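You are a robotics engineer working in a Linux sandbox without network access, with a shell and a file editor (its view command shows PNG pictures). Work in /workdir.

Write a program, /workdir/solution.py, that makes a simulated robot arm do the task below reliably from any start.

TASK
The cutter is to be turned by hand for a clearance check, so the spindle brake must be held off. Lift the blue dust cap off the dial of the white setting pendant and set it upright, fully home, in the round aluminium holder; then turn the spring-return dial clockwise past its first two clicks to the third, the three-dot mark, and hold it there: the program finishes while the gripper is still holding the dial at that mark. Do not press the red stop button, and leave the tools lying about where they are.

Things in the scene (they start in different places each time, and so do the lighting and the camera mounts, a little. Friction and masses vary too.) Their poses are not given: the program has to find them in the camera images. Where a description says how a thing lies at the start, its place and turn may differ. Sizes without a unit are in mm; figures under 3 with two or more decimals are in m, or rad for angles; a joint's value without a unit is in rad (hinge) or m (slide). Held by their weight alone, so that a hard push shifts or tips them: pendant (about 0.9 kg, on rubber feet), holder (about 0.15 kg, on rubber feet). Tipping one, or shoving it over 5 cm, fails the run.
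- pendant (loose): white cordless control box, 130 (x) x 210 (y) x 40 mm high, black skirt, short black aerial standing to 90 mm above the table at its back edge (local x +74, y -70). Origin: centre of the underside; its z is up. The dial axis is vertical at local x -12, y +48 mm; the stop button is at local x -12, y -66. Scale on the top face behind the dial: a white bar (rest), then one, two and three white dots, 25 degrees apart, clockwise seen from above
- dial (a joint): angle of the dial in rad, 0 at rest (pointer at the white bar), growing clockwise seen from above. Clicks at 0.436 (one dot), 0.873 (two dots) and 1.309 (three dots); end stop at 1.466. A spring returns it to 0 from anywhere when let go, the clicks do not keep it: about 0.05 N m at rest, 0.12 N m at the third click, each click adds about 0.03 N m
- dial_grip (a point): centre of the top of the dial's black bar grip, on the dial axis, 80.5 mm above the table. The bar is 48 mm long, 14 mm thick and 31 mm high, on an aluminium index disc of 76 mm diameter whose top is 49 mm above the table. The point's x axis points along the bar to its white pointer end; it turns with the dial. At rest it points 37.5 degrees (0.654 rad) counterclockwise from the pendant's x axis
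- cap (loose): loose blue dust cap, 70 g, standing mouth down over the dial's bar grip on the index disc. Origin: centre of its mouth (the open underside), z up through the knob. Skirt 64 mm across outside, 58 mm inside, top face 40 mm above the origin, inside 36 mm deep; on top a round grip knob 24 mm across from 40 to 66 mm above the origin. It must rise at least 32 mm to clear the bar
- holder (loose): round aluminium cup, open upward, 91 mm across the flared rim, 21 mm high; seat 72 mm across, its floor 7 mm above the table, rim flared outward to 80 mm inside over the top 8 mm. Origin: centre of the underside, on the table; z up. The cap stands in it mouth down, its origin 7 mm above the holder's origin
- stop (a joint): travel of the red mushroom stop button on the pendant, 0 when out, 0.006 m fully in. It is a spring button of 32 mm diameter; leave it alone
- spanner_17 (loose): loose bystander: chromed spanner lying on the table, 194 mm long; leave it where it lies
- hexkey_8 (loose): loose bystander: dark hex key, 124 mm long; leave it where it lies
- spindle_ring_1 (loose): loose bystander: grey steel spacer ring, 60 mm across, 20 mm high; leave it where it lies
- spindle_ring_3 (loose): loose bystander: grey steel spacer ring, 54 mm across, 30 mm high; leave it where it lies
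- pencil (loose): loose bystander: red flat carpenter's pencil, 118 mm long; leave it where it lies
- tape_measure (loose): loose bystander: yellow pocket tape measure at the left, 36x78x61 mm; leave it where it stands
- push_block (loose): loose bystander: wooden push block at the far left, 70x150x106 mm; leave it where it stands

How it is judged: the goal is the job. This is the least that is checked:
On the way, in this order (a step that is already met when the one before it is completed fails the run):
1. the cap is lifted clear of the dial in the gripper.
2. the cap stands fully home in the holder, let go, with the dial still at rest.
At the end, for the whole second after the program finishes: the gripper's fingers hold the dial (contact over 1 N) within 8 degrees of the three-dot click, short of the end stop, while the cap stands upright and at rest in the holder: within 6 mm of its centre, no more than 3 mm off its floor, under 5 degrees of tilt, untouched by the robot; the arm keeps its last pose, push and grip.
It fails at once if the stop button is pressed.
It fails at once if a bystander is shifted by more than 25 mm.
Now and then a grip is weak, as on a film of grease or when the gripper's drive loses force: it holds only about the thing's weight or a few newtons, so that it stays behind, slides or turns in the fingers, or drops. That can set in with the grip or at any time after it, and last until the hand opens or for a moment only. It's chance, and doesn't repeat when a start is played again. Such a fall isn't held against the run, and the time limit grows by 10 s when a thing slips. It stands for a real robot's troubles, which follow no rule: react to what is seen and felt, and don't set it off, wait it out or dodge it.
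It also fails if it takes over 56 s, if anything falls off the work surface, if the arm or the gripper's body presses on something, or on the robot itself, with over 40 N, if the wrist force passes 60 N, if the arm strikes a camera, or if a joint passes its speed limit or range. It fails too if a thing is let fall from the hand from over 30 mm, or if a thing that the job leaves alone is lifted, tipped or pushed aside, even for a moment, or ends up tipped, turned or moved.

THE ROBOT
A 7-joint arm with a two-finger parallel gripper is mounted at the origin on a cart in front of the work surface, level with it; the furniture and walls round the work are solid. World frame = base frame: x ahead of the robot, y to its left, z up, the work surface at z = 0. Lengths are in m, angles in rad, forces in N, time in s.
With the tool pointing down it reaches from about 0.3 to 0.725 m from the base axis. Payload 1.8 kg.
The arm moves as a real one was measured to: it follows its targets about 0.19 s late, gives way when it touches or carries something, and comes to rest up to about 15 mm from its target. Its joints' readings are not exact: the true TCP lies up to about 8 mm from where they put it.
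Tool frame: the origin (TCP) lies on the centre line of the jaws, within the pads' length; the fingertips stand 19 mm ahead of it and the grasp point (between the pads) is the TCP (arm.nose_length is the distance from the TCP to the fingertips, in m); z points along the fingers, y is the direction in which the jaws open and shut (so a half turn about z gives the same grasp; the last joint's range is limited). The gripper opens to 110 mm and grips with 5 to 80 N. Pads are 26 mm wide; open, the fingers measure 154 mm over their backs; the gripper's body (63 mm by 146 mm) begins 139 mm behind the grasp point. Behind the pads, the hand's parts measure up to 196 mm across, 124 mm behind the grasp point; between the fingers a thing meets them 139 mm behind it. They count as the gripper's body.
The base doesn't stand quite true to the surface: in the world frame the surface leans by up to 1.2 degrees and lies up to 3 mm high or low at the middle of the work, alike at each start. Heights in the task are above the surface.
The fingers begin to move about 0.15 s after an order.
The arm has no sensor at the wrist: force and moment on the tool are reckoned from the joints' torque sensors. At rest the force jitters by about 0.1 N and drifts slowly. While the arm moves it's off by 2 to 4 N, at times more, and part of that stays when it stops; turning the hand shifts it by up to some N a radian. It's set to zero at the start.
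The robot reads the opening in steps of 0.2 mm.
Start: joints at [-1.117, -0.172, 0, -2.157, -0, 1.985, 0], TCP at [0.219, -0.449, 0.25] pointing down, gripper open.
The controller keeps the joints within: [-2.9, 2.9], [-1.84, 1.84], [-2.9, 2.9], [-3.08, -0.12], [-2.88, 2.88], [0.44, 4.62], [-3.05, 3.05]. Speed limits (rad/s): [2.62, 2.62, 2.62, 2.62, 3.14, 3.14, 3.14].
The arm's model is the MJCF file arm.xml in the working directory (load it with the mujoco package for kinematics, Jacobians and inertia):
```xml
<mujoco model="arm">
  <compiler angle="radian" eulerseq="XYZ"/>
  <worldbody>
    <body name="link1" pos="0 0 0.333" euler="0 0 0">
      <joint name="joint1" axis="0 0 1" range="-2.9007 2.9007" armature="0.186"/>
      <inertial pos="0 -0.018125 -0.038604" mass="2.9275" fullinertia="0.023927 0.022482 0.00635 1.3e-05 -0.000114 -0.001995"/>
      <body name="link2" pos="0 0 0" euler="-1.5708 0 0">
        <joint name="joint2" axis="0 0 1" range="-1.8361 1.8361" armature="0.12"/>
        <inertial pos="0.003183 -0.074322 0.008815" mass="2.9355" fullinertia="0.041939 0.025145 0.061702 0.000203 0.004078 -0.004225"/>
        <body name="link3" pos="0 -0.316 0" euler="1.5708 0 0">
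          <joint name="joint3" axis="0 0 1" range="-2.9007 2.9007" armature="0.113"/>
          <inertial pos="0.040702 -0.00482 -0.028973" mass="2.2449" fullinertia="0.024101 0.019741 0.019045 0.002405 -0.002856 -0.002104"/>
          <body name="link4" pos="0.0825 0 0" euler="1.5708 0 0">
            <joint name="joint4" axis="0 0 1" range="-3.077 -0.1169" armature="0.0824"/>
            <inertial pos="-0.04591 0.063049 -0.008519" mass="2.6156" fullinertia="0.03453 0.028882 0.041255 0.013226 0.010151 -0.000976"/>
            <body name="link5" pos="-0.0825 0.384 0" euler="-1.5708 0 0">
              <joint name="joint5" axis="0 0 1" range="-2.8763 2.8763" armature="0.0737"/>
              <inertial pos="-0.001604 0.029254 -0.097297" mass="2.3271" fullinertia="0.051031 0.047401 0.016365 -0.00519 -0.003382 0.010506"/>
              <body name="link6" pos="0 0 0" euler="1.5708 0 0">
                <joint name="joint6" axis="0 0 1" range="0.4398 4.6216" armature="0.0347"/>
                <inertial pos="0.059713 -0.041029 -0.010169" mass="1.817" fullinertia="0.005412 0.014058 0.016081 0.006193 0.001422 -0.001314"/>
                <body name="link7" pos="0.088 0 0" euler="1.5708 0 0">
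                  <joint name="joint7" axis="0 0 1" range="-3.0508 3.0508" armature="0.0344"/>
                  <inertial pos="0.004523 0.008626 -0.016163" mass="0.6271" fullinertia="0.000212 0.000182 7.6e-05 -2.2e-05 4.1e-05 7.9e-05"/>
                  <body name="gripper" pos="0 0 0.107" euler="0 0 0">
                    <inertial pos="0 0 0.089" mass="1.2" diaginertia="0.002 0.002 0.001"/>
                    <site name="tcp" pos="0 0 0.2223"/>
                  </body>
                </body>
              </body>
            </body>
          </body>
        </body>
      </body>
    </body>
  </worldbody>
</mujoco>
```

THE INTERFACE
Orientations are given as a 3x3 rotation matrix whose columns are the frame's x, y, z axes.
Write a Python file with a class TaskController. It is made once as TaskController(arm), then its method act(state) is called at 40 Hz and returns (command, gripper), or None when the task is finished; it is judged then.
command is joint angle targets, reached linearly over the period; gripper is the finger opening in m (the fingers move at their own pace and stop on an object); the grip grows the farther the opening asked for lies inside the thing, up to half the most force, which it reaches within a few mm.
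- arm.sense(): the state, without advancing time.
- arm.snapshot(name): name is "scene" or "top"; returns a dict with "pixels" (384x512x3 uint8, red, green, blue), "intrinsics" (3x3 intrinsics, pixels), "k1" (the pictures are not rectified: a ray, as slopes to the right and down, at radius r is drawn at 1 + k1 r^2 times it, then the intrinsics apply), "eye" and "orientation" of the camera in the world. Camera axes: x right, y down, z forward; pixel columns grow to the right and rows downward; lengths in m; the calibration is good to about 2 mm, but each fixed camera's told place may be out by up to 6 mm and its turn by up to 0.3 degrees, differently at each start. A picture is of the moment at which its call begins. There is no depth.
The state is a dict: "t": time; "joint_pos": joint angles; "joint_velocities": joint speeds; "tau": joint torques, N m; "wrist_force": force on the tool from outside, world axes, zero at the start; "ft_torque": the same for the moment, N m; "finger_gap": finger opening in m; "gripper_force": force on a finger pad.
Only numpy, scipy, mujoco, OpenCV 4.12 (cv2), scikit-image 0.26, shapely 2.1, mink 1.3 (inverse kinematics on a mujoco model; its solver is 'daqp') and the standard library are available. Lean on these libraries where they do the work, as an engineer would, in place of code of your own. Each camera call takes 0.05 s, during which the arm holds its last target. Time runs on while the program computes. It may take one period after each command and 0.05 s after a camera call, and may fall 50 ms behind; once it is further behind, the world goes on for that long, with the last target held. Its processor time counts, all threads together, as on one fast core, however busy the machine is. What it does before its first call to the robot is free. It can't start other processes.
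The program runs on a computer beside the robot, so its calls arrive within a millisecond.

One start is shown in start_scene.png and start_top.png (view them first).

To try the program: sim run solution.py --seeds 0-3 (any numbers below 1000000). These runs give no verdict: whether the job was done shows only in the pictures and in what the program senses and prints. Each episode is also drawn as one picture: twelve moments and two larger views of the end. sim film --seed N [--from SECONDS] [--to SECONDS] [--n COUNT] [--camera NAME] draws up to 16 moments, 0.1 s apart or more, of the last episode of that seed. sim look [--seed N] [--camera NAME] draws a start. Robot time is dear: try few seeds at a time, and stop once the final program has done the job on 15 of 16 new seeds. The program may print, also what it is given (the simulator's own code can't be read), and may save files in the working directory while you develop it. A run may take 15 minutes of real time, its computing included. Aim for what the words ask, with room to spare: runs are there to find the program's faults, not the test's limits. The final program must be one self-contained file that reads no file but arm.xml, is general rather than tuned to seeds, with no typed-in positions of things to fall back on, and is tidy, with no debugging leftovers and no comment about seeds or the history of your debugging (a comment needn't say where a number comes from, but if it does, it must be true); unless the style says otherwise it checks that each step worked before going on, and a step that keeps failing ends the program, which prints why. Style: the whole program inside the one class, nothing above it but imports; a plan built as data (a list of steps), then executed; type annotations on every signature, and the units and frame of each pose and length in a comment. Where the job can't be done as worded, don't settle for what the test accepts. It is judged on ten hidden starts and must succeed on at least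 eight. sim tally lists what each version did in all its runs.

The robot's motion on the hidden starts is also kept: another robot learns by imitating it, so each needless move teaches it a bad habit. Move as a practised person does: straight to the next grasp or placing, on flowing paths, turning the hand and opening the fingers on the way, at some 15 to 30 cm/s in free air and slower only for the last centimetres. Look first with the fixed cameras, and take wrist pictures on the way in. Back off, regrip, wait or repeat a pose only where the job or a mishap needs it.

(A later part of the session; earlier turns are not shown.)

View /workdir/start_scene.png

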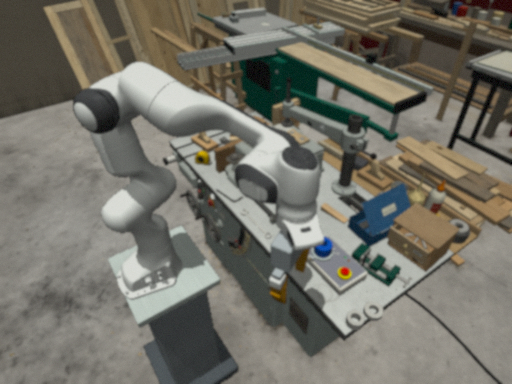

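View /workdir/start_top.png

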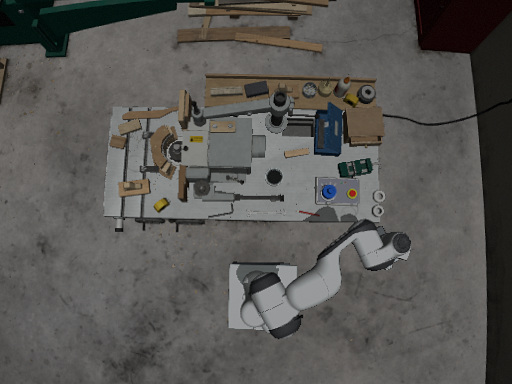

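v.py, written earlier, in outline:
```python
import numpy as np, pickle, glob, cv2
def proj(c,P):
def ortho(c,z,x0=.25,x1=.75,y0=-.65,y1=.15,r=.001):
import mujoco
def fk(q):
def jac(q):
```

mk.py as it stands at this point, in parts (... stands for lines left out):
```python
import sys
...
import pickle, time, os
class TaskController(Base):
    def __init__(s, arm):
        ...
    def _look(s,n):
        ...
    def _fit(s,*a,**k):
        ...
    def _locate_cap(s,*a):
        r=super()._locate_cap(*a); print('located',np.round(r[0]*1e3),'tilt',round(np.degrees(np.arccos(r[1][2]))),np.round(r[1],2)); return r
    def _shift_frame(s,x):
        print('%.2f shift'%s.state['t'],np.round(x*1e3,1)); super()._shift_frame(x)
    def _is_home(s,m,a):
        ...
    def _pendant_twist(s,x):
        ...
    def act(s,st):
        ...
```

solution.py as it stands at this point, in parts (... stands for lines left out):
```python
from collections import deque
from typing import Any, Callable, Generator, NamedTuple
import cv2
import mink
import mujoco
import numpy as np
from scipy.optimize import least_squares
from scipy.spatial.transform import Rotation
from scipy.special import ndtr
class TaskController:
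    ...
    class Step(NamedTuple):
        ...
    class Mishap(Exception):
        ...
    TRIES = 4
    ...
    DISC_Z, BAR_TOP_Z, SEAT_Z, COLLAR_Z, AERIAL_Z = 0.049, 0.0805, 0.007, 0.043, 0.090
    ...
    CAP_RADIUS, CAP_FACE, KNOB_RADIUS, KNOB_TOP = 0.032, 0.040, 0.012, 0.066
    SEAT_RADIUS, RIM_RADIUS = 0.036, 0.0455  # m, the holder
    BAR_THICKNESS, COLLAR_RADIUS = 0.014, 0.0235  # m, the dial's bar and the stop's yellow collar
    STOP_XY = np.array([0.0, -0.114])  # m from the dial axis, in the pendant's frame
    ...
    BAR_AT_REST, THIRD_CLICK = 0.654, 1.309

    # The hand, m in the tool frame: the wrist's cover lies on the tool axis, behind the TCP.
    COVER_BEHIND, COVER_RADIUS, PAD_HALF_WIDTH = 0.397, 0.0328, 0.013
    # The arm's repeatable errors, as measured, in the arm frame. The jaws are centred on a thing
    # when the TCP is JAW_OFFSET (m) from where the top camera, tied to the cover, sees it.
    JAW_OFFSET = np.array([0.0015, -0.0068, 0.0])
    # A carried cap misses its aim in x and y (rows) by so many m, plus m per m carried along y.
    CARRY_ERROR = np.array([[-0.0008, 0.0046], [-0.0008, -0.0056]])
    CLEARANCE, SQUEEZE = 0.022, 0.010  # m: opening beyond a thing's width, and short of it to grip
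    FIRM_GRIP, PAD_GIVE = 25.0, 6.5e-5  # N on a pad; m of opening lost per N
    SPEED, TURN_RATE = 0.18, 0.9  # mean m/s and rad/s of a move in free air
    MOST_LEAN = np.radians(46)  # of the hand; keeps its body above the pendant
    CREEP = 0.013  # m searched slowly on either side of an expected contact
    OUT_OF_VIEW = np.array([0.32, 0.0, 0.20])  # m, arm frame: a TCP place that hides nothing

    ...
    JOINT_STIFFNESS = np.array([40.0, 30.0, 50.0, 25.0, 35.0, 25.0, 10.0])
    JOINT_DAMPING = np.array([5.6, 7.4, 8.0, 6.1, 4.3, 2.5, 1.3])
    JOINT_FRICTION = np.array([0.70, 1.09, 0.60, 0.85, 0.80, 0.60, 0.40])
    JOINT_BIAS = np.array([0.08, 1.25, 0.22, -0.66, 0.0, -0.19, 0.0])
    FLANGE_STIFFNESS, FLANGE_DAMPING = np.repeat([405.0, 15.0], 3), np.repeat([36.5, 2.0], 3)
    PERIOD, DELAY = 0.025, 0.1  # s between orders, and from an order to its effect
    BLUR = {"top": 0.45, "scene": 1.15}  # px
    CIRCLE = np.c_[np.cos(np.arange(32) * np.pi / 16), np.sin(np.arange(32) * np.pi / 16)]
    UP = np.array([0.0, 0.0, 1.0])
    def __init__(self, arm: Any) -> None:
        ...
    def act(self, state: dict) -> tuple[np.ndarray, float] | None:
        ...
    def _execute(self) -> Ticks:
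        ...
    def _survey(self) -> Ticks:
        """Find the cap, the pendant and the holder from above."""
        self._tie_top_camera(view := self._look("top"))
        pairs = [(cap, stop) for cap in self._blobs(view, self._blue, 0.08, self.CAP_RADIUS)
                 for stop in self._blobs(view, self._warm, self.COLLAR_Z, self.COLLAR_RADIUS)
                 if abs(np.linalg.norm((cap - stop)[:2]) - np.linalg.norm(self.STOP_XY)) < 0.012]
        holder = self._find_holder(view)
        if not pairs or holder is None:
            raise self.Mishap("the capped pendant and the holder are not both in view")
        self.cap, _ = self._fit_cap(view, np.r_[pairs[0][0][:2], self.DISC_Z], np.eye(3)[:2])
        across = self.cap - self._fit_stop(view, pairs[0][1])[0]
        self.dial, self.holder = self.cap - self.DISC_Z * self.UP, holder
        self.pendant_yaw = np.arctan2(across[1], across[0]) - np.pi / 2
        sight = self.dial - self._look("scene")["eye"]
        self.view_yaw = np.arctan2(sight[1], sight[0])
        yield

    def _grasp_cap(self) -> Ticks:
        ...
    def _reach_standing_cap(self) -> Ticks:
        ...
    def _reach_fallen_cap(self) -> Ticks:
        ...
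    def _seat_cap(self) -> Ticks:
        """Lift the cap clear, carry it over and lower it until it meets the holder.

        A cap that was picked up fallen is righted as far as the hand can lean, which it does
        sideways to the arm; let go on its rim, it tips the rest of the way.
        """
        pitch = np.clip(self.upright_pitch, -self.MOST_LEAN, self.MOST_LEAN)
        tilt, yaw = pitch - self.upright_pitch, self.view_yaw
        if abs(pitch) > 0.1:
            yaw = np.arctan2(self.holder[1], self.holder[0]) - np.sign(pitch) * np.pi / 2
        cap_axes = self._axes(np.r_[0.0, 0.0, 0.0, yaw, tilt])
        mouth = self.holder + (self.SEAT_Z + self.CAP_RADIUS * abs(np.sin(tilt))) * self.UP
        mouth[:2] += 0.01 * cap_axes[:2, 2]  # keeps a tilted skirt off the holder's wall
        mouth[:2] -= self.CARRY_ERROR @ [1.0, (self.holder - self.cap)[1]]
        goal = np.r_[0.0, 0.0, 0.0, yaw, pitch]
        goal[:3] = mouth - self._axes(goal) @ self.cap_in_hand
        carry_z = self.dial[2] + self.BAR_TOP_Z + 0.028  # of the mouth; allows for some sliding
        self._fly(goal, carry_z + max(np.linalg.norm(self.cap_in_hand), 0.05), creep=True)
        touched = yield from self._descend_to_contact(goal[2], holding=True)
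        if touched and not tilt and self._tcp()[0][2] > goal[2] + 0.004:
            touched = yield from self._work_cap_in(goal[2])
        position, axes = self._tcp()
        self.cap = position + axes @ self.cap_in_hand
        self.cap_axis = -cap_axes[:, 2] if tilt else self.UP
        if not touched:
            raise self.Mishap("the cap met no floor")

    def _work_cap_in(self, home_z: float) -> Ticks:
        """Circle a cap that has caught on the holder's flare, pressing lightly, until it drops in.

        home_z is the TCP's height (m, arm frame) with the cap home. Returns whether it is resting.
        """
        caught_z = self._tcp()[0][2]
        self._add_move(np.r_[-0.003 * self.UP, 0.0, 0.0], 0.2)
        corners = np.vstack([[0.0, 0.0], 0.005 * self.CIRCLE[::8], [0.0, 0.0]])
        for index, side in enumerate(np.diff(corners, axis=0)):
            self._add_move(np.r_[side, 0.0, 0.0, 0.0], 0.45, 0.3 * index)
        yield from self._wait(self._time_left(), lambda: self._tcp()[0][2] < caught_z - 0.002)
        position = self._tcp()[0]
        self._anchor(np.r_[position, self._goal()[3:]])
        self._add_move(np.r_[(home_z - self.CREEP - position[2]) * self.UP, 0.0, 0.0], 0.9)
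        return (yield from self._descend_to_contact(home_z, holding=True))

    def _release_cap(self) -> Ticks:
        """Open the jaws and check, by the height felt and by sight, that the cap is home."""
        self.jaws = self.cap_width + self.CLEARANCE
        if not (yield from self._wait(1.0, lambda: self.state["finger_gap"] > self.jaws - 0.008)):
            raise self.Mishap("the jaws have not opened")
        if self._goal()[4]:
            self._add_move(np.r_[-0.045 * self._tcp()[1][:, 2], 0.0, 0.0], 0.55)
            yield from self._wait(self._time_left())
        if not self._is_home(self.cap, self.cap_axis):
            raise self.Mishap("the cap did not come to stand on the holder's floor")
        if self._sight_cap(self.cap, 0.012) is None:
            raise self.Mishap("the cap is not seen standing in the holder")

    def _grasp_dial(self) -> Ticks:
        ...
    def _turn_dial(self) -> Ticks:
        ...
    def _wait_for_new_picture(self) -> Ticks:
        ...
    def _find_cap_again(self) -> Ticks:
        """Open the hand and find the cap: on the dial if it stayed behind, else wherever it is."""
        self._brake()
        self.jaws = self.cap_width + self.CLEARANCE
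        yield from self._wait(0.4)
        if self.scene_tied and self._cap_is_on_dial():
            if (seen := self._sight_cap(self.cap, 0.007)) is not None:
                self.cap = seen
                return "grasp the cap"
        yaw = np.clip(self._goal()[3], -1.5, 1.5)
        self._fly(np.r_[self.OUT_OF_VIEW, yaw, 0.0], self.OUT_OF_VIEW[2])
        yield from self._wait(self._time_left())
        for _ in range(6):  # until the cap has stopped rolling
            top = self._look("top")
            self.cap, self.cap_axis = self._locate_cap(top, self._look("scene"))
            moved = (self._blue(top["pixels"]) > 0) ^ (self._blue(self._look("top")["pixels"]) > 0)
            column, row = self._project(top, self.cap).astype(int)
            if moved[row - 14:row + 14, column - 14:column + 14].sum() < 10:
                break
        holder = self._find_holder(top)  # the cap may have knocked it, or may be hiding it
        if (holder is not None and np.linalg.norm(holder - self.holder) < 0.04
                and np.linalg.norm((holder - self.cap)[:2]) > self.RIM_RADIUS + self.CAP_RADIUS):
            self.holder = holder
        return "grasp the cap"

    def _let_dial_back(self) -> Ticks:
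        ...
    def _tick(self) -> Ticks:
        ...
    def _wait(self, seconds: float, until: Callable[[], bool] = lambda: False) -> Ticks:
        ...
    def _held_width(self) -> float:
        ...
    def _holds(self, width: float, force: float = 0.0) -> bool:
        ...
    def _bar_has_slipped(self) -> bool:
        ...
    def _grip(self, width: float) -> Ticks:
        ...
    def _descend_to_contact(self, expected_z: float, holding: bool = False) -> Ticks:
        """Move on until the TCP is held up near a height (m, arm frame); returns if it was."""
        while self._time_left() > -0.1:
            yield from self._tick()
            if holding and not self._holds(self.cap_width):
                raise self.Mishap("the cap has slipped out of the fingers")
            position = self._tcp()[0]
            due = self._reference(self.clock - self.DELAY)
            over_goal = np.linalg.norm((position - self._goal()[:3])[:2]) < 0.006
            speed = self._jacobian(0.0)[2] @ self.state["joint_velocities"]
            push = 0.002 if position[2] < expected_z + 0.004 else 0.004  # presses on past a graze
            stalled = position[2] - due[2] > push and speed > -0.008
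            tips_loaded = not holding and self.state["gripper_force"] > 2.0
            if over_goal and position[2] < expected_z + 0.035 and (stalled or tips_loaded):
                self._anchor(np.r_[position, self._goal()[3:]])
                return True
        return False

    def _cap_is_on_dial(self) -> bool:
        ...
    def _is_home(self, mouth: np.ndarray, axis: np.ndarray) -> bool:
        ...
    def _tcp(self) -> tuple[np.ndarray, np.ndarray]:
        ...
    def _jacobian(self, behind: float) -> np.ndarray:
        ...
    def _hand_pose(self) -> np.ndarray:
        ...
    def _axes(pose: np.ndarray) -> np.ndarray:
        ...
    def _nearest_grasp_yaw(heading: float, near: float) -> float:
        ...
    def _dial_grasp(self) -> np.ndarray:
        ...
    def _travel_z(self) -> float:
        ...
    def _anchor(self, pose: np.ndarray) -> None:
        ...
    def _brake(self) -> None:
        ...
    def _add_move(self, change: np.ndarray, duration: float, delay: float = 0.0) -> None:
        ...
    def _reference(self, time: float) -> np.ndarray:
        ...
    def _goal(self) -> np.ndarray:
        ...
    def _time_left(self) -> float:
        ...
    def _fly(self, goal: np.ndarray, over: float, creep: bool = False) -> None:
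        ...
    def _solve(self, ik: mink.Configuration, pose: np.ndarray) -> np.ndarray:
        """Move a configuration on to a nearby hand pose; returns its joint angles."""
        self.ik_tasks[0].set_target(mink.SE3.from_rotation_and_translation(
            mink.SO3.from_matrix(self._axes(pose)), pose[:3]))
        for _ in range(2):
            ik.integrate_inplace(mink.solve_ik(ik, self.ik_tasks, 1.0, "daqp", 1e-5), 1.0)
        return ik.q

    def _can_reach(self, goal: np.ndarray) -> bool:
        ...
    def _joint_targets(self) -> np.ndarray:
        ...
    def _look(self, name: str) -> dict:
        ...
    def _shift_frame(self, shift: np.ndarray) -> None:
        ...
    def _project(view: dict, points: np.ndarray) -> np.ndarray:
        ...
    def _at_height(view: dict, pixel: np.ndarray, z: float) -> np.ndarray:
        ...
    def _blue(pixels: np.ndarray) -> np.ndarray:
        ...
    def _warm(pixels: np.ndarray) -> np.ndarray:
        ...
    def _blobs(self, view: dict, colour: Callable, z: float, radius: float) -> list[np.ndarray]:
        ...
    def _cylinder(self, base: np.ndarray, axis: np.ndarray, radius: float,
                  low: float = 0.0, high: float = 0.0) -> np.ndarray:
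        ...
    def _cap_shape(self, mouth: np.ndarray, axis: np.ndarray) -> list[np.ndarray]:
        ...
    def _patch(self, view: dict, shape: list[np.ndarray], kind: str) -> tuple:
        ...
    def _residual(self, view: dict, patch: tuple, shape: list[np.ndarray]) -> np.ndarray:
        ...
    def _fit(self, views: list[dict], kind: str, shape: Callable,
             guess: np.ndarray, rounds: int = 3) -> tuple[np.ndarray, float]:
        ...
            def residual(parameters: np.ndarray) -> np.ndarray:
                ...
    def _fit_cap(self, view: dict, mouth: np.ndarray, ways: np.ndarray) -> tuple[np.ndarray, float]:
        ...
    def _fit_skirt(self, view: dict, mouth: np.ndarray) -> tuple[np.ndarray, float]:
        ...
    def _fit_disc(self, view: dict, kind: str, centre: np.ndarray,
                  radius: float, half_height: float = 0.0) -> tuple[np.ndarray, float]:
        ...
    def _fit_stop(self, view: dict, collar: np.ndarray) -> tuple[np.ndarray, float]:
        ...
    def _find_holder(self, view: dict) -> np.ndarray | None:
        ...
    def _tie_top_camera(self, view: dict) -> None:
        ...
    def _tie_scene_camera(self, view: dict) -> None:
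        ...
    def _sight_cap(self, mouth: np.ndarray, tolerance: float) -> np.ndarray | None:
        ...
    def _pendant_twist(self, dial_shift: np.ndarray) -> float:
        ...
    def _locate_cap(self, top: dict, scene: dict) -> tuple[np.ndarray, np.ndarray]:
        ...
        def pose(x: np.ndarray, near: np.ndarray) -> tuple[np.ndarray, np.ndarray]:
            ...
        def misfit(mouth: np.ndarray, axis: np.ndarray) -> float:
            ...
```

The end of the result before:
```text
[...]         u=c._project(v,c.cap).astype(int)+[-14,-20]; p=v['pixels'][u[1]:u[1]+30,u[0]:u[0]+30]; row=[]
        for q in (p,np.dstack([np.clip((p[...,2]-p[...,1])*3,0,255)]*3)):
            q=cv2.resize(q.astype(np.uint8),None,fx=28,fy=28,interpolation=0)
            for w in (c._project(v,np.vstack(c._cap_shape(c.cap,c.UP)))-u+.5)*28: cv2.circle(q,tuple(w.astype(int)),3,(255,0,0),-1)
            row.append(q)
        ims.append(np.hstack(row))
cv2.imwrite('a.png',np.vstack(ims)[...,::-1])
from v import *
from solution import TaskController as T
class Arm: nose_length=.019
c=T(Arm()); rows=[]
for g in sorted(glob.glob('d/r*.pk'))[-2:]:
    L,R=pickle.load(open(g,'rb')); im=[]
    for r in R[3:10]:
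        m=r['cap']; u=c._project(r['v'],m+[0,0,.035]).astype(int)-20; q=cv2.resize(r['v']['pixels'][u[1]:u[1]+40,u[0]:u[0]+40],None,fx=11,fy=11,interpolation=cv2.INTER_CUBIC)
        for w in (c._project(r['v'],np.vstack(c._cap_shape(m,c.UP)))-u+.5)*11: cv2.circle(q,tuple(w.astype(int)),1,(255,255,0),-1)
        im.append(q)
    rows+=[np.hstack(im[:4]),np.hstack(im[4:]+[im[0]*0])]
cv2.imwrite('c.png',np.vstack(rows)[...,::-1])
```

```bash
cd /workdir && export OMP_NUM_THREADS=1 && cat > seat2.py <<'E'
from v import *
from solution import TaskController as T
import sys
np.set_printoptions(precision=2,suppress=True,linewidth=220)
for key in sys.argv[1:]:
    g=glob.glob(f'd/r*{key}.pk')[0]
    L,R=pickle.load(open(g,'rb')); e=R[-1]
    A={k:np.array([l[k] for l in L]) for k in L[0]}; t=A['t']; p=A['pose']; G=A['g']
    h=e['holder']; d=e['dial']
    i=[i for i in range(1,len(t)) if G[i]>.04 and G[i-1]<.02][0]
    print(key,h)
    for k in range(i-22,i+12,1):
        print('%.2f'%t[k],(p[k,:3]-h-[0,0,.066])*1e3,(p[k]-A['ref'][k])[:3]*1e3,A['wrist_force'][k],A['ft_torque'][k],round(A['finger_gap'][k]*1e3,1))
E
python seat2.py 468610 634946 547945
```

```text
468610 [ 0.44 -0.39  0.  ]
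5.38 [ 2.26  5.48 70.93] [-0.02 -0.23 -2.03] [-6.91 -3.69  0.48] [-0.73  1.09 -1.25] 20.9
5.40 [ 1.63  4.   65.64] [-0.02 -0.19 -1.99] [-5.9  -3.55  0.02] [-0.64  0.94 -1.06] 20.9
5.42 [ 1.13  2.78 60.2 ] [-0.02 -0.16 -1.94] [-5.1  -3.91 -0.17] [-0.71  0.82 -0.95] 20.9
5.45 [ 0.75  1.8  54.69] [-0.   -0.14 -1.87] [-6.32 -4.11  0.22] [-0.86  0.99 -1.18] 20.9
5.47 [ 0.47  1.05 49.2 ] [ 0.02 -0.14 -1.8 ] [-5.76 -4.64 -0.4 ] [-0.86  0.93 -1.12] 20.9
5.50 [ 0.27  0.5  43.81] [ 0.03 -0.14 -1.72] [-6.53 -4.1   0.02] [-0.9   1.02 -1.24] 20.9
5.53 [ 0.12  0.15 38.6 ] [ 0.03 -0.14 -1.64] [-6.1  -3.95 -1.08] [-0.72  0.97 -1.16] 20.9
5.55 [ 0.02 -0.03 33.66] [ 0.02 -0.1  -1.55] [-5.69 -5.06 -1.67] [-0.81  0.93 -1.13] 20.9
5.58 [-0.02 -0.07 29.04] [ 0.02 -0.04 -1.46] [-5.51 -5.24 -1.01] [-1.    0.87 -1.09] 20.9
5.60 [-0.05 -0.04 24.81] [-0.    0.01 -1.37] [-4.79 -2.98 -1.48] [-0.61  0.77 -0.94] 20.9
5.62 [-0.09 -0.01 21.02] [-0.04  0.05 -1.28] [-4.74 -2.6  -2.  ] [-0.48  0.79 -0.97] 20.9
5.65 [-0.13  0.02 17.69] [-0.08  0.08 -1.2 ] [-4.73 -4.   -2.39] [-0.64  0.79 -0.93] 20.9
5.67 [-0.15  0.05 14.84] [-0.1   0.1  -1.12] [-5.09 -2.77 -1.5 ] [-0.6   0.83 -0.95] 20.9
5.70 [-0.17  0.07 12.45] [-0.12  0.13 -1.07] [-5.32 -2.62 -1.95] [-0.48  0.86 -1.04] 20.9
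5.72 [-0.21  0.1  10.48] [-0.16  0.16 -1.04] [-5.65 -2.45 -1.32] [-0.53  0.91 -1.09] 20.9
5.75 [-0.24  0.13  8.88] [-0.19  0.19 -1.05] [-6.97 -2.56 -0.63] [-0.53  1.15 -1.23] 20.9
5.78 [-0.4   0.27  7.56] [-0.35  0.33 -1.08] [-7.31 -2.74 -1.45] [-0.44  1.18 -1.29] 20.9
5.80 [-0.51  0.37  6.41] [-0.46  0.43 -1.14] [-6.99 -3.04 -0.75] [-0.57  1.16 -1.3 ] 20.9
5.83 [-0.55  0.41  5.32] [-0.5   0.47 -1.19] [-7.32 -3.35  2.34] [-0.64  1.28 -1.26] 20.9
5.85 [-0.51  0.29  4.59] [-0.46  0.35 -0.86] [-8.7  -2.91  7.93] [-0.37  1.64 -1.12] 20.9
5.88 [-0.37 -0.04  4.51] [-0.31  0.02  0.15] [-7.73 -2.25  7.6 ] [-0.01  1.55 -1.01] 20.9
5.90 [-0.32 -0.13  4.59] [-0.27 -0.07  1.34] [-7.59 -2.05  7.13] [ 0.04  1.55 -0.98] 20.9
5.92 [-0.3  -0.15  4.64] [0. 0. 0.] [-8.21 -1.62  7.67] [ 0.08  1.72 -1.  ] 20.9
5.95 [-0.29 -0.16  4.64] [ 0. -0. -0.] [-7.33 -1.92  6.81] [ 0.04  1.49 -1.  ] 20.9
5.97 [-0.33 -0.12  4.56] [-0.03  0.03 -0.08] [-8.   -1.65  7.89] [ 0.08  1.63 -0.99] 20.9
6.00 [-0.3  -0.15  4.5 ] [-0.    0.   -0.15] [-8.37 -1.62  8.2 ] [ 0.11  1.67 -1.03] 20.9
6.03 [-0.25 -0.19  4.63] [ 0.05 -0.04 -0.01] [-7.39 -1.63  5.29] [ 0.1   1.41 -1.01] 20.9
6.05 [-0.16 -0.28  4.94] [ 0.14 -0.13  0.29] [-7.35 -1.04  3.06] [ 0.26  1.49 -0.98] 20.9
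6.08 [-0.06 -0.37  5.23] [ 0.24 -0.21  0.59] [-5.46 -2.39  1.6 ] [-0.25  0.95 -0.98] 20.9
6.10 [-0.   -0.41  5.39] [ 0.29 -0.26  0.75] [-5.7  -2.68  0.33] [-0.47  0.96 -1.02] 24.0
6.12 [-0.   -0.42  5.39] [ 0.3  -0.26  0.75] [-4.88 -3.18  0.33] [-0.58  0.77 -0.99] 30.0
6.15 [-0.02 -0.39  5.33] [ 0.27 -0.24  0.68] [-5.11 -2.44  0.13] [-0.46  0.83 -0.95] 36.4
6.22 [-0.06 -0.36  5.23] [ 0.24 -0.21  0.58] [-4.99 -2.73  0.  ] [-0.44  0.84 -0.94] 44.0
6.25 [-0.06 -0.36  5.23] [ 0.24 -0.21  0.58] [-4.57 -2.77  0.39] [-0.51  0.74 -0.94] 44.8
634946 [ 0.46 -0.41 -0.  ]
4.95 [ 0.16  0.46 46.93] [ 0.01 -0.16 -1.87] [ 7.4   4.14 -0.36] [-0.15  0.19 -0.28] 20.9
4.97 [ 0.01  0.1  41.58] [-0.02 -0.12 -1.81] [ 6.36  2.97 -1.91] [-0.11  0.06 -0.18] 20.9
5.00 [-0.08 -0.05 36.44] [-0.05 -0.08 -1.74] [ 7.25  3.92 -1.28] [-0.11  0.15 -0.25] 20.9
5.03 [-0.11 -0.06 31.58] [-0.05 -0.01 -1.68] [ 7.67  2.52 -1.56] [-0.08  0.14 -0.1 ] 20.9
5.05 [-0.14 -0.04 27.08] [-0.08  0.02 -1.62] [ 7.47  3.68 -1.71] [-0.02  0.09 -0.16] 20.9
5.08 [-0.17  0.   22.98] [-0.11  0.06 -1.56] [ 8.3   3.65 -2.21] [-0.01  0.06 -0.14] 20.9
5.10 [-0.2   0.03 19.34] [-0.15  0.09 -1.49] [ 7.77  2.96 -2.19] [-0.07  0.13 -0.12] 20.9
5.12 [-0.24  0.06 16.18] [-0.18  0.12 -1.43] [ 8.02  3.69 -2.38] [-0.06  0.1  -0.18] 20.9
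5.15 [-0.26  0.09 13.49] [-0.2   0.15 -1.37] [ 8.42  3.61 -2.05] [-0.01  0.08 -0.14] 20.9
5.17 [-0.3   0.11 11.26] [-0.24  0.18 -1.33] [ 7.88  4.04 -2.09] [-0.02  0.08 -0.2 ] 20.9
5.20 [-0.34  0.15  9.45] [-0.28  0.21 -1.31] [ 7.69  3.79 -1.94] [-0.07  0.11 -0.19] 20.9
5.22 [-0.37  0.18  7.96] [-0.31  0.24 -1.33] [ 7.58  3.75 -0.99] [-0.05  0.14 -0.18] 20.9
5.25 [-0.41  0.22  6.7 ] [-0.35  0.28 -1.39] [ 8.31  3.95 -0.82] [-0.02  0.09 -0.16] 20.9
5.28 [-0.44  0.24  5.56] [-0.38  0.3  -1.47] [ 7.74  3.21 -0.8 ] [-0.04  0.09 -0.13] 20.9
5.30 [-0.44  0.24  4.47] [-0.38  0.3  -1.52] [ 7.92  2.88 -1.38] [-0.05  0.05 -0.12] 20.9
5.33 [-0.43  0.23  3.37] [-0.37  0.29 -1.54] [ 8.01  2.21 -1.17] [-0.02  0.05 -0.04] 20.9
5.35 [-0.42  0.22  2.26] [-0.36  0.28 -1.55] [ 7.53  2.63 -1.21] [-0.01  0.04 -0.07] 20.9
5.38 [-0.41  0.21  1.17] [-0.35  0.27 -1.54] [ 6.84  3.14 -1.55] [-0.03  0.04 -0.15] 20.9
5.40 [-0.4   0.21  0.08] [-0.34  0.27 -1.52] [ 6.83  2.89 -0.89] [-0.06  0.1  -0.13] 20.9
5.42 [-0.22  0.04 -0.69] [-0.16  0.1  -1.19] [ 4.57  6.43 20.49] [ 1.26  1.49 -0.13] 20.9
5.45 [ 0.01 -0.15 -0.46] [ 0.07 -0.08  0.12] [7.54 3.85 3.17] [ 0.06  0.31 -0.18] 20.9
5.47 [ 0.15 -0.27 -0.41] [ 0.21 -0.21  1.22] [7.39 3.86 4.23] [ 0.14  0.32 -0.18] 20.9
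5.50 [ 0.23 -0.34 -0.49] [0. 0. 0.] [7.   4.38 4.95] [ 0.24  0.6  -0.21] 20.9
5.53 [ 0.19 -0.3  -0.56] [-0.04  0.03 -0.07] [6.95 4.33 6.2 ] [ 0.18  0.57 -0.2 ] 20.9
5.55 [ 0.21 -0.32 -0.6 ] [-0.02  0.02 -0.11] [6.85 4.98 7.52] [ 0.46  0.57 -0.2 ] 20.9
5.58 [ 0.22 -0.33 -0.61] [-0.01  0.   -0.12] [6.42 5.06 7.79] [ 0.37  0.78 -0.21] 20.9
5.60 [ 0.28 -0.39 -0.46] [ 0.05 -0.05  0.03] [6.72 4.85 4.06] [ 0.34  0.61 -0.2 ] 20.9
5.62 [ 0.24 -0.35 -0.41] [ 0.01 -0.01  0.08] [6.71 4.58 2.65] [ 0.21  0.52 -0.21] 20.9
5.65 [ 0.25 -0.35 -0.39] [ 0.02 -0.01  0.1 ] [6.98 4.31 2.9 ] [ 0.13  0.53 -0.2 ] 20.9
5.67 [ 0.24 -0.35 -0.39] [ 0.01 -0.01  0.09] [7.58 3.83 0.64] [-0.08  0.14 -0.21] 24.0
5.70 [ 0.24 -0.35 -0.39] [ 0.01 -0.01  0.1 ] [ 7.24  4.23 -0.04] [ 0.03  0.18 -0.2 ] 30.0
5.72 [ 0.24 -0.35 -0.39] [ 0.01 -0.01  0.09] [8.05 3.59 0.31] [-0.08  0.02 -0.19] 36.4
5.80 [ 0.24 -0.35 -0.39] [ 0.01 -0.01  0.09] [7.83 3.76 0.06] [-0.05  0.09 -0.18] 44.0
5.83 [ 0.24 -0.35 -0.39] [ 0.01 -0.01  0.1 ] [7.73 3.81 0.5 ] [-0.    0.11 -0.17] 44.8
547945 [ 0.56 -0.03 -0.  ]
4.15 [-1.01 -4.34 68.05] [ 0.44 -0.11 -1.96] [ 0.34 -2.8  -0.8 ] [-1.2  -0.08  0.92] 20.9
4.17 [-0.48 -2.65 62.7 ] [ 0.41 -0.12 -1.87] [-0.37 -3.06  0.64] [-1.21  0.46  0.98] 20.9
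4.20 [-0.1  -1.47 57.23] [ 0.39 -0.13 -1.78] [-0.69 -3.63 -0.9 ] [-1.39  0.29  1.05] 20.9
4.22 [ 0.14 -0.71 51.74] [ 0.37 -0.11 -1.7 ] [-0.39 -3.26 -1.64] [-1.25  0.11  0.91] 20.9
4.25 [ 0.24 -0.3  46.3 ] [ 0.35 -0.08 -1.62] [-0.41 -3.63 -0.62] [-1.3   0.34  0.94] 20.9
4.28 [ 0.26 -0.15 41.01] [ 0.32 -0.07 -1.54] [-1.54 -3.97 -1.04] [-1.36  0.64  0.99] 20.9
4.30 [ 0.22 -0.14 35.94] [ 0.28 -0.08 -1.46] [-1.46 -4.38 -1.35] [-1.38  0.56  0.95] 20.9
4.33 [ 0.17 -0.14 31.18] [ 0.23 -0.08 -1.37] [ 0.11 -4.46 -1.59] [-1.34  0.1   0.83] 20.9
4.35 [ 0.12 -0.14 26.78] [ 0.18 -0.08 -1.29] [-0.57 -3.78 -1.24] [-1.2   0.41  0.81] 20.9
4.38 [ 0.07 -0.14 22.8 ] [ 0.13 -0.08 -1.2 ] [-0.21 -4.8  -1.39] [-1.53  0.31  1.03] 20.9
4.40 [ 0.03 -0.14 19.28] [ 0.09 -0.08 -1.12] [ 0.34 -5.06 -0.73] [-1.52  0.3   0.99] 20.9
4.42 [-0.01 -0.14 16.23] [ 0.05 -0.07 -1.04] [ 0.55 -4.61 -1.46] [-1.39  0.09  0.88] 20.9
4.45 [-0.05 -0.13 13.66] [ 0.01 -0.07 -0.98] [-0.18 -3.25 -0.87] [-1.07  0.38  0.74] 20.9
4.47 [-0.11 -0.13 11.52] [-0.05 -0.07 -0.94] [-0.38 -3.27 -1.14] [-1.06  0.35  0.71] 20.9
4.50 [-0.18 -0.13  9.78] [-0.12 -0.07 -0.93] [-0.21 -4.   -0.96] [-1.21  0.3   0.77] 20.9
4.53 [-0.25 -0.12  8.34] [-0.19 -0.06 -0.96] [-0.1  -4.56 -0.84] [-1.42  0.19  0.93] 20.9
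4.55 [-0.3  -0.12  7.12] [-0.24 -0.06 -1.03] [-0.25 -4.86 -0.64] [-1.55  0.22  1.04] 20.9
4.58 [-0.33 -0.12  5.99] [-0.27 -0.05 -1.12] [-0.27 -5.1   0.45] [-1.55  0.38  1.02] 20.9
4.60 [-0.32 -0.12  4.89] [-0.26 -0.06 -1.16] [-0.26 -5.89  0.13] [-1.8   0.31  1.17] 20.9
4.62 [-0.26 -0.12  3.83] [-0.2  -0.06 -1.15] [-4.22 -4.32 21.52] [-1.2   1.47  1.01] 20.9
4.65 [ 0.07 -0.15  3.91] [ 0.13 -0.08  0.04] [ 0.38 -4.43  2.62] [-1.4   0.19  0.92] 20.9
4.67 [ 0.61 -0.17  4.08] [ 0.68 -0.11  1.31] [ 0.82 -4.96  1.6 ] [-1.49  0.06  0.95] 20.9
4.70 [ 0.88 -0.19  3.89] [0. 0. 0.] [-1.73 -5.15  9.24] [-1.54  0.86  0.99] 20.9
4.72 [ 0.97 -0.19  3.9 ] [ 0.09 -0.    0.  ] [-0.38 -5.03  4.78] [-1.5   0.39  1.01] 20.9
4.75 [ 1.01 -0.19  3.83] [ 0.13 -0.   -0.07] [-1.47 -4.76  9.28] [-1.38  0.73  0.97] 20.9
4.78 [ 1.02 -0.19  3.82] [ 0.14 -0.   -0.08] [-1.78 -4.81  9.12] [-1.41  0.82  0.98] 20.9
4.80 [ 1.07 -0.2   4.  ] [ 0.19 -0.01  0.11] [ 0.05 -4.93  2.67] [-1.51  0.2   0.98] 20.9
4.83 [ 1.01 -0.19  4.12] [ 0.13 -0.    0.23] [ 0.35 -4.81  0.77] [-1.52  0.11  0.98] 20.9
4.85 [ 0.93 -0.19  4.19] [ 0.06 -0.    0.29] [ 0.24 -4.71 -0.19] [-1.48  0.06  0.95] 20.9
4.88 [ 0.87 -0.18  4.21] [-0.01  0.    0.31] [ 0.17 -4.86  0.05] [-1.5   0.11  0.97] 24.0
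4.90 [ 0.87 -0.19  4.2 ] [-0.01  0.    0.31] [-0.03 -4.8   0.09] [-1.53  0.11  0.97] 30.0
4.92 [ 0.87 -0.18  4.2 ] [-0.01  0.01  0.31] [ 0.09 -4.78  0.28] [-1.51  0.1   0.97] 36.4
5.00 [ 0.87 -0.19  4.21] [-0.01  0.    0.31] [-0.03 -4.63  0.49] [-1.46  0.17  0.95] 44.0
5.03 [ 0.87 -0.18  4.2 ] [-0.01  0.01  0.31] [-0.01 -4.52  0.46] [-1.42  0.16  0.92] 44.8
```

```bash
cd /workdir && export OMP_NUM_THREADS=1 && cat > seat3.py <<'E'
from v import *
from solution import TaskController as T
import sys
np.set_printoptions(precision=1,suppress=True,linewidth=220)
class Arm: nose_length=.019
rows=[]
for g in sorted(glob.glob('d/r*.pk'))[-int(sys.argv[1]):]:
    L,R=pickle.load(open(g,'rb')); c=T(Arm()); e=R[-1]
    A={k:np.array([l[k] for l in L]) for k in L[0]}; t=A['t']; p=A['pose']; G=A['g']
    h=e['holder']; d=e['dial']
    rel=[i for i in range(1,len(t)) if G[i]>.04 and G[i-1]<.02]
    if not rel: continue
    i=rel[0]
    if np.linalg.norm(p[i,:2]-h[:2])>.02: continue
    c.state=L[i]; c._tcp(); J=c._jacobian(-.06)
    dt=A['tau'][i-2:i+5].mean(0)-A['tau'][i+8:i+12].mean(0)
    w=-np.linalg.lstsq(J.T,dt,rcond=None)[0]
    cp=np.array([-w[4],w[3]])/w[2]
    # first deflection height
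    er=(p-A['ref'])[:,:2]; j=i-1
    while p[j,2]<p[i,2]+.02: j-=1
    de=np.diff(er[j:i-2],axis=0)*1e3; 
    rows.append((h[1]-d[1],g[-9:-3],'hold',h[:2]*1e3,'tcp-h',(p[i,:2]-h[:2])*1e3,'z',round((p[i,2]-d[2]-.007-.059)*1e3,1),'F',w[:3],'contact',cp*1e3,'peak',round(A['wrist_force'][i-5:i,2].max()),'T',round(t[-1])))
for r in sorted(rows,key=lambda r:r[0]): print(*r[1:])
E
python seat3.py 46
```

```text
668710 hold [ 479.  -437.2] tcp-h [-0.7  1.1] z 5.0 F [-1.6  1.1  4.3] contact [-5.  -1.6] peak 8 T 11
949880 hold [ 429.1 -438.1] tcp-h [ 0.5 -0.2] z 5.9 F [ 2.9 -1.9  5.8] contact [-326.8  281.9] peak 6 T 11
051888 hold [ 505.6 -460.2] tcp-h [ 5.3 -5.1] z 11.6 F [-2.6  1.7  5. ] contact [ 155.2 -114.8] peak 4 T 20
460126 hold [ 505.6 -460.2] tcp-h [-0.3 -0.1] z 4.2 F [-0.2  0.2 -0.1] contact [-1570.3  2323. ] peak 7 T 12
468610 hold [ 438.6 -392.5] tcp-h [-0.3 -0.2] z 4.6 F [ 0.2 -1.5  5.8] contact [-175.6  251. ] peak 8 T 10
644458 hold [ 449.3 -402.5] tcp-h [ 1.5 -0.7] z 5.0 F [ 0.5 -0.   6.9] contact [-174.3  114.4] peak 8 T 10
815392 hold [ 499.9 -399.3] tcp-h [-0.4 -0.3] z 3.9 F [ 1.4 -1.4  6.2] contact [-244.8  207.6] peak 7 T 10
181309 hold [ 459.2 -365.4] tcp-h [ 1.7 -0.5] z 5.2 F [1.2 0.1 6.8] contact [-154.6   95.4] peak 8 T 10
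634946 hold [ 463.6 -407. ] tcp-h [ 0.2 -0.3] z -0.5 F [ 1.8 -1.3  6.3] contact [-255.8  175.4] peak 20 T 10
882029 hold [ 418.7 -384.9] tcp-h [ 2.1 -1.6] z 5.3 F [ 0.5 -1.8  8.9] contact [-155.4  190.2] peak 7 T 13
051931 hold [ 435.  -424.8] tcp-h [ 0.9 -0.3] z 6.1 F [ 1.6 -0.8  5.3] contact [-266.8  198.1] peak 6 T 9
568540 hold [ 417.6 -294.9] tcp-h [ 1.8 -0.9] z 0.7 F [ 1.3 -1.   6.2] contact [-226.3  140.3] peak 10 T 10
973120 hold [ 437.2 -397.3] tcp-h [ 1.7 -0.4] z 5.1 F [ 1.3 -1.1  7.1] contact [-210.9  183.5] peak 8 T 9
147700 hold [ 437.2 -397.3] tcp-h [ 0.3 -0.4] z 5.8 F [-0.3 -0.1  0.5] contact [199.5 306.9] peak 8 T 11
562734 hold [ 593.2 -117.7] tcp-h [-3.8  1.3] z 3.2 F [ 1.6 -1.5  6. ] contact [-294.7  149.3] peak 8 T 12
015871 hold [ 566.4 -158.6] tcp-h [ 0.4 -1. ] z 5.0 F [ 2.4 -1.8  6.5] contact [-376.9  193.6] peak 0 T 8
096450 hold [593.8 -96.1] tcp-h [ -8.6 -11.4] z 87.0 F [-13.6   4.2  12.9] contact [361.  -98.9] peak 2 T 35
472472 hold [567.7 -27.9] tcp-h [ 1.1 -0.3] z 10.9 F [ 1.5 -1.4  7.8] contact [-260.1   45.8] peak 4 T 9
547945 hold [564.7 -30.5] tcp-h [ 0.9 -0.2] z 3.9 F [ 2.5 -0.3  6.2] contact [-267.    17.2] peak 22 T 8
565480 hold [611.4 -19.7] tcp-h [ 0.6 -0.9] z 5.1 F [ 2.9 -1.8  5.9] contact [-454.9  137.1] peak 5 T 9
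```

```bash
cd /workdir && export OMP_NUM_THREADS=1 && cat > seat2.py <<'E'
from v import *
import sys
np.set_printoptions(precision=1,suppress=True,linewidth=220)
for key in sys.argv[1:]:
    g=glob.glob(f'd/r*{key}.pk')[0]
    L,R=pickle.load(open(g,'rb')); e=R[-1]
    A={k:np.array([l[k] for l in L]) for k in L[0]}; t=A['t']; p=A['pose']; G=A['g']
    h=e['holder']; d=e['dial']
    i=[i for i in range(1,len(t)) if G[i]>.04 and G[i-1]<.02][0]
    print(key,h); j=i
    while p[j,2]<h[2]+.066+.022: j-=1
    for k in range(j,i+8,2):
        print('%.2f'%t[k],(p[k,:3]-h-[0,0,.066])*1e3,(p[k]-A['ref'][k])[:3]*1e3,A['wrist_force'][k]-A['wrist_force'][j],np.degrees(p[k,4]).round(2),round(A['finger_gap'][k]*1e3,1))
E
python seat2.py 051888 882029
```

```text
051888 [ 0.5 -0.5 -0. ]
5.42 [ 2.2 -0.9 24.8] [-0.   0.1 -1.3] [0. 0. 0.] 0.01 20.9
5.47 [ 2.2 -0.9 17.6] [-0.1  0.2 -1.2] [-1.  -1.1 -0.7] 0.01 20.9
5.53 [ 2.1 -0.8 12.4] [-0.1  0.2 -1.1] [-1.  -0.5  1.8] 0.01 20.9
5.58 [ 3.1 -1.7 10.8] [ 0.8 -0.7  1. ] [-0.4 -0.1  8.1] 0.01 20.9
5.62 [ 3.6 -2.2 11.2] [ 1.4 -1.1  3.7] [-1.7  1.3  8.7] 0.01 20.9
5.67 [ 3.5 -2.2 11. ] [-0.  -0.  -0.1] [-1.2  0.8  9.1] 0.01 20.9
5.72 [ 3.7 -2.4 10.8] [ 0.2 -0.2 -0.4] [-1.5  1.5  9.7] 0.0 20.9
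5.78 [ 3.8 -2.4 11.4] [ 0.2 -0.2  0.3] [-1.1  1.2  4.9] 0.01 20.9
5.83 [ 4.  -2.5 12. ] [ 0.3 -0.4  1.7] [-0.9  0.2  2. ] 0.01 20.9
5.88 [ 4.9 -3.  11.8] [ 0.7 -0.8  2.8] [-1.3  0.7  5.7] 0.01 20.9
5.92 [ 6.  -3.4 12.1] [ 1.  -1.2  3.9] [ 0.8 -0.8  2.2] 0.0 20.9
5.97 [ 6.7 -3.1 11.9] [ 0.6 -1.   3.7] [-0.1  0.2  5.2] 0.01 20.9
6.03 [ 7.4 -3.  12. ] [ 0.3 -0.9  3.8] [-0.   0.5  4.1] 0.01 20.9
6.08 [ 8.1 -3.1 12.1] [ 0.2 -1.   3.9] [-0.1  0.4  4. ] 0.01 20.9
6.12 [ 8.3 -3.  12. ] [ 0.1 -1.   3.8] [-0.5  0.1  4.4] 0.01 20.9
6.17 [ 8.2 -2.9 12. ] [ 0.4 -1.4  3.8] [-0.1 -0.5  3.9] 0.0 20.9
6.22 [ 8.  -2.6 11.9] [ 0.9 -2.   3.8] [-0.1 -0.4  4. ] 0.0 20.9
6.28 [ 7.6 -2.2 11.9] [ 1.6 -2.5  3.7] [ 0.3 -0.8  4.1] 0.0 20.9
6.33 [ 7.  -1.4 11.8] [ 1.9 -2.8  3.7] [ 0.3 -0.2  3.9] 0.0 20.9
6.38 [ 6.3 -0.7 11.8] [ 2.  -2.9  3.6] [0.1 0.2 4.2] 0.0 20.9
6.42 [ 5.6 -0.3 11.7] [ 2.1 -2.8  3.5] [0.3 0.1 4.1] 0.0 20.9
6.47 [ 5.1 -0.3 11.7] [ 2.2 -2.5  3.5] [0.3 0.7 4.2] 0.0 20.9
6.53 [ 4.7 -0.7 11.6] [ 2.6 -2.1  3.4] [0.4 0.7 4.8] 0.0 20.9
6.58 [ 4.1 -1.3 11.6] [ 3.1 -1.7  3.4] [1.  1.6 4.9] 0.0 20.9
6.62 [ 3.5 -2.  11.6] [ 3.4 -1.3  3.4] [1.2 1.2 5.1] 0.0 20.9
6.67 [ 2.9 -2.6 11.6] [ 3.6 -1.1  3.4] [1.1 1.2 5.2] 0.01 20.9
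6.72 [ 2.5 -3.2 11.6] [ 3.5 -1.1  3.5] [0.2 1.3 4.6] 0.01 20.9
6.78 [ 2.3 -3.7 11.7] [ 3.  -0.9  3.5] [0.2 1.2 4.1] 0.01 20.9
6.83 [ 2.4 -4.2 11.8] [ 2.3 -0.5  3.6] [-0.1  1.8  4.6] 0.01 20.9
6.88 [ 2.9 -4.9 11.9] [ 1.8 -0.2  3.7] [-0.3  1.   4.3] 0.01 20.9
6.92 [ 3.6 -5.7 11.9] [ 1.6 -0.   3.8] [0.1 0.8 3.9] 0.01 20.9
6.97 [ 4.3 -6.3 11.9] [1.4 0.1 3.8] [-0.3 -0.   3.7] 0.01 20.9
7.03 [ 4.6 -6.6 12. ] [1.2 0.2 3.8] [ 0.5 -0.1  3.8] 0.01 20.9
7.08 [ 4.6 -6.6 11.9] [ 1.1 -0.1  3.8] [ 0.2 -0.1  4.1] 0.01 20.9
7.12 [ 4.7 -6.4 11.9] [ 1.1 -0.8  3.7] [-0.6 -0.9  4.4] 0.01 20.9
7.17 [ 4.8 -6.2 11.9] [ 1.2 -1.5  3.7] [-0.3 -1.   4.4] 0.01 20.9
7.22 [ 4.8 -5.9 11.8] [ 1.2 -2.2  3.7] [-0.5 -1.1  4.1] 0.01 20.9
7.28 [ 4.9 -5.5 11.8] [ 1.3 -2.6  3.7] [-0.6 -1.1  4.2] 0.01 20.9
7.33 [ 4.9 -5.  11.8] [ 1.3 -2.7  3.6] [-0.8 -0.9  4.5] 0.01 20.9
7.38 [ 5.  -4.9 11.8] [ 1.5 -2.7  3.6] [-0.8 -0.9  5.1] 0.01 20.9
7.42 [ 5.  -4.9 11.8] [0. 0. 0.] [-0.7 -1.1  5. ] 0.01 20.9
7.47 [ 5.  -4.9 11.8] [ 0.  0. -0.] [-0.8 -0.9  5.1] 0.01 20.9
7.53 [ 5.1 -4.9 12.1] [ 0.  -0.   0.3] [-0.8 -0.7  1.3] 0.01 20.9
7.58 [ 4.8 -4.6 12.2] [-0.3  0.2  0.5] [-1.1 -0.4  1.6] 0.01 20.9
7.62 [ 5.  -4.8 11.9] [-0.1  0.1  0.6] [-1.5 -0.4  5.2] 0.01 20.9
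7.67 [ 5.1 -4.9 11.9] [ 0.1 -0.1  1.3] [-1.1 -0.1  4. ] 0.01 20.9
7.72 [ 5.2 -5.  11.8] [ 0.1 -0.1  2.3] [-1.1 -0.1  5.6] 0.01 20.9
7.78 [ 5.2 -5.  11.7] [ 0.2 -0.1  3.7] [-1.3  0.2  6.9] 0.01 20.9
7.83 [ 5.4 -5.1 11.5] [ 0.1 -0.1 -0.1] [-1.7 -0.   8.3] 0.01 20.9
7.88 [ 5.6 -5.4 11.4] [ 0.4 -0.3 -0.2] [-1.3  0.4  9.9] 0.01 20.9
7.92 [ 5.6 -5.4 12.1] [ 0.3 -0.3  0.4] [ 0.3 -0.6  1.8] 0.01 20.9
7.97 [ 5.3 -5.1 12.7] [ 0.  -0.   1.1] [ 0.4 -1.3  1.1] 0.01 24.0
882029 [ 0.4 -0.4  0. ]
5.15 [ 2.  -0.8 23.8] [ 0.1 -0.1 -1. ] [0. 0. 0.] -0.0 20.9
5.20 [ 1.9 -0.7 17.1] [ 0.  -0.  -0.8] [ 0.2  0.3 -0.3] -0.0 20.9
5.25 [ 1.8 -0.7 12.3] [-0.   0.  -0.7] [ 1.2  0.4 -0.4] -0.0 20.9
5.30 [ 1.8 -0.6  9.1] [-0.1  0.1 -0.7] [0.8 0.1 0.8] -0.0 20.9
5.35 [ 1.8 -0.6  6.8] [-0.1  0.1 -0.8] [ 1.  -0.1  1.2] -0.0 20.9
5.40 [ 2.1 -1.1  5.4] [ 0.2 -0.4 -0.1] [-0.5 -0.8  8.2] 0.0 20.9
5.45 [ 2.1 -1.6  5.3] [0. 0. 0.] [-0.3  0.   6.9] 0.01 20.9
5.50 [ 2.3 -1.7  5.2] [ 0.2 -0.1 -0.2] [ 1.1 -0.4  2.3] 0.01 20.9
5.55 [ 2.1 -1.5  3.8] [ 0.1  0.1 -1.5] [ 0.4  0.7 -0.2] 0.01 20.9
5.60 [ 1.6 -1.   3. ] [-0.5  0.5 -2.3] [ 0.9 -0.1 -0.2] 0.01 20.9
```

```bash
cd /workdir && export OMP_NUM_THREADS=1 && cp solution.py keep.py && python - <<'E'
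s=open('solution.py').read()
def rep(a,b):
    global s
    assert s.count(a)==1,a
    s=s.replace(a,b)
rep("""    CARRY_ERROR = np.array([[-0.0008, 0.0046], [-0.0008, -0.0056]])
""","""    CARRY_ERROR = np.array([[0.0008, -0.0115], [-0.0012, 0.005]])
    SURFACE_SLOPE = 0.011  # m of rise per m along y
""")
rep("""        self.dial, self.holder = self.cap - self.DISC_Z * self.UP, holder
""","""        self.dial = self.cap - self.DISC_Z * self.UP
        self.holder = holder + self.SURFACE_SLOPE * (holder - self.dial)[1] * self.UP
""")
rep("""            self.holder = holder
        return""","""            self.holder = np.r_[holder[:2], self.holder[2]]
        return""")
rep("""        if touched and not tilt and self._tcp()[0][2] > goal[2] + 0.004:
            touched = yield from self._work_cap_in(goal[2])
""","""        for _ in range(2):
            if touched and not tilt and self._tcp()[0][2] > goal[2] + 0.0035:
                touched = yield from self._work_cap_in(goal[:3])
""")
a=s.index("    def _work_cap_in"); b=s.index("    def _release_cap")
s=s[:a]+'''    def _work_cap_in(self, home: np.ndarray) -> Ticks:
        """Circle a cap that has caught on the holder's flare, pressing lightly, until it drops in.

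        home is the TCP's place (m, arm frame) with the cap home. The circle is set inwards and
        starts inwards, because a pressing arm gives way outwards. Returns whether the cap rests.
        """
        caught = self._tcp()[0]
        inward = -home[:2] / np.linalg.norm(home[:2])
        ways = self.CIRCLE[::8] @ [inward, [-inward[1], inward[0]]]
        corners = np.vstack([caught[:2], home[:2] + 0.0015 * inward + 0.008 * ways, home[:2]])
        self._add_move(np.r_[-0.003 * self.UP, 0.0, 0.0], 0.2)
        for index, side in enumerate(np.diff(corners, axis=0)):
            self._add_move(np.r_[side, 0.0, 0.0, 0.0], 0.55, 0.4 * index)
        yield from self._wait(self._time_left(), lambda: self._tcp()[0][2] < caught[2] - 0.002)
        position = self._tcp()[0]
        self._anchor(np.r_[position, self._goal()[3:]])
        self._add_move(np.r_[(home[2] - self.CREEP - position[2]) * self.UP, 0.0, 0.0], 0.9)
        return (yield from self._descend_to_contact(home[2], holding=True))

'''+s[b:]
rep("push = 0.002 if position[2] < expected_z + 0.004 else 0.004  # presses on past a graze","push = 0.002 if position[2] < expected_z + 0.003 else 0.004  # presses on past a graze")
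open('solution.py','w').write(s)
E
cat >> mk.py <<'E'
s=open('dev.py').read().replace("    def _shift_frame(s,x):","    def _work_cap_in(s,h):\n        print('%.2f WIGGLE'%s.state['t'],np.round((s._tcp()[0]-h)*1e3,1)); return (yield from super()._work_cap_in(h))\n    def _shift_frame(s,x):")
open('dev.py','w').write(s)
E
python mk.py && sim run dev.py --seeds 207,19,5,201 2>&1 | grep -v ' fit '; python seat.py 4
```

```text
seed 207: ran (11.62 s)
  peaks (forces smoothed over 0.04 s; joint_speed as a share of its limit): {'wrist_N': 8.28, 'joint_speed': 0.54}
  printed:
    id 1799223434141890029
    2.92 shift [-0.  -0.  -0.5]
    2.92 home [ 48.9 317.7  45.5] [0. 0. 1.] dial [ 0.553 -0.141 -0.   ] holder [ 0.504 -0.459 -0.004]
    3.25 shift [ 1.7 -1.6  0. ]
    6.05 home [-4.   2.5 -0.5] [0. 0. 1.] dial [ 0.555 -0.143 -0.   ] holder [ 0.506 -0.46  -0.004]
    10.25 twist 0.1 [-0. -0.  0.] dial deg 75.0 0.011988 39.99040519875109
    The cap is in the holder and the dial is held at the third click.
seed 19: ran (10.75 s)
  peaks (forces smoothed over 0.04 s; joint_speed as a share of its limit): {'wrist_N': 8.0, 'joint_speed': 0.54}
  printed:
    id 1799223434013811217
    2.77 shift [-0.  -0.  -0.7]
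    2.77 home [ 98.1 228.   44.5] [0. 0. 1.] dial [ 0.534 -0.168 -0.001] holder [ 0.436 -0.396 -0.003]
    3.10 shift [ 1.2 -1.1  0. ]
    5.53 home [-2.7  1.6  0. ] [0. 0. 1.] dial [ 0.535 -0.169 -0.001] holder [ 0.437 -0.397 -0.003]
    9.38 twist -0.2 [-0.3 -0.8  0. ] dial deg 74.6 0.011988 39.993077710431635
    The cap is in the holder and the dial is held at the third click.
seed 5: ran (9.87 s)
  peaks (forces smoothed over 0.04 s; joint_speed as a share of its limit): {'wrist_N': 9.32, 'joint_speed': 0.54}
  printed:
    id 1799223434179456417
    2.58 shift [-0.  -0.  -0.9]
    2.58 home [ -57.8 -170.3   40.1] [0. 0. 1.] dial [ 0.507 -0.201 -0.001] holder [ 0.565 -0.031  0.001]
    2.90 shift [-0.6  0.6 -0. ]
    5.00 home [ 2.3  0.2 -0.9] [0. 0. 1.] dial [ 0.507 -0.201 -0.001] holder [ 0.565 -0.03   0.001]
    8.50 twist 0.4 [ 0.2  0.6 -0. ] dial deg 75.2 0.011988 39.974113435923755
    The cap is in the holder and the dial is held at the third click.
seed 201: ran (11.25 s)
  peaks (forces smoothed over 0.04 s; joint_speed as a share of its limit): {'wrist_N': 8.58, 'joint_speed': 0.54}
  printed:
    id 1799223433921146122
    3.10 shift [-0.  -0.  -0.4]
    3.10 home [138.6 229.2  44.5] [0. 0. 1.] dial [ 0.569 -0.108 -0.   ] holder [ 0.431 -0.337 -0.003]
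    3.42 shift [ 0.3 -0.3  0. ]
    5.92 home [-2.8  1.7  0.5] [0. 0. 1.] dial [ 0.57  -0.108 -0.   ] holder [ 0.431 -0.337 -0.003]
    9.88 twist 0.2 [0. 0. 0.] dial deg 75.1 0.011988 39.98744094890753
    The cap is in the holder and the dial is held at the third click.
seed 5 drawn, picture: /workdir/pics/film_56_5.png
seed 19 drawn, picture: /workdir/pics/film_56_19.png
seed 201 drawn, picture: /workdir/pics/film_56_201.png
seed 207 drawn, picture: /workdir/pics/film_56_207.png
4 run
890029 dial [ 554.6 -142.5] hold [ 505.6 -460.2] tcp-h [-4.1  2.5] z -1.2 dF [1.  2.  5.8] dxy [ 0.5 -0.4] final [1.2 2.3]
146122 dial [ 569.7 -107.9] hold [ 431.  -337.1] tcp-h [-2.8  1.7] z 0.5 dF [0.8 0.8 8.2] dxy [ 0.7 -0.6] final [0.9 1.4]
811217 dial [ 535.3 -169.3] hold [ 437.2 -397.3] tcp-h [-2.7  1.7] z 0.5 dF [-0.9  1.   7.2] dxy [ 0.7 -0.6] final [1.5 1.7]
456417 dial [ 506.9 -200.7] hold [564.6 -30.5] tcp-h [2.1 0.1] z 3.9 dF [-2.1 -0.   9. ] dxy [ 0.9 -0.1] final [ 0.6 -1.3]
```

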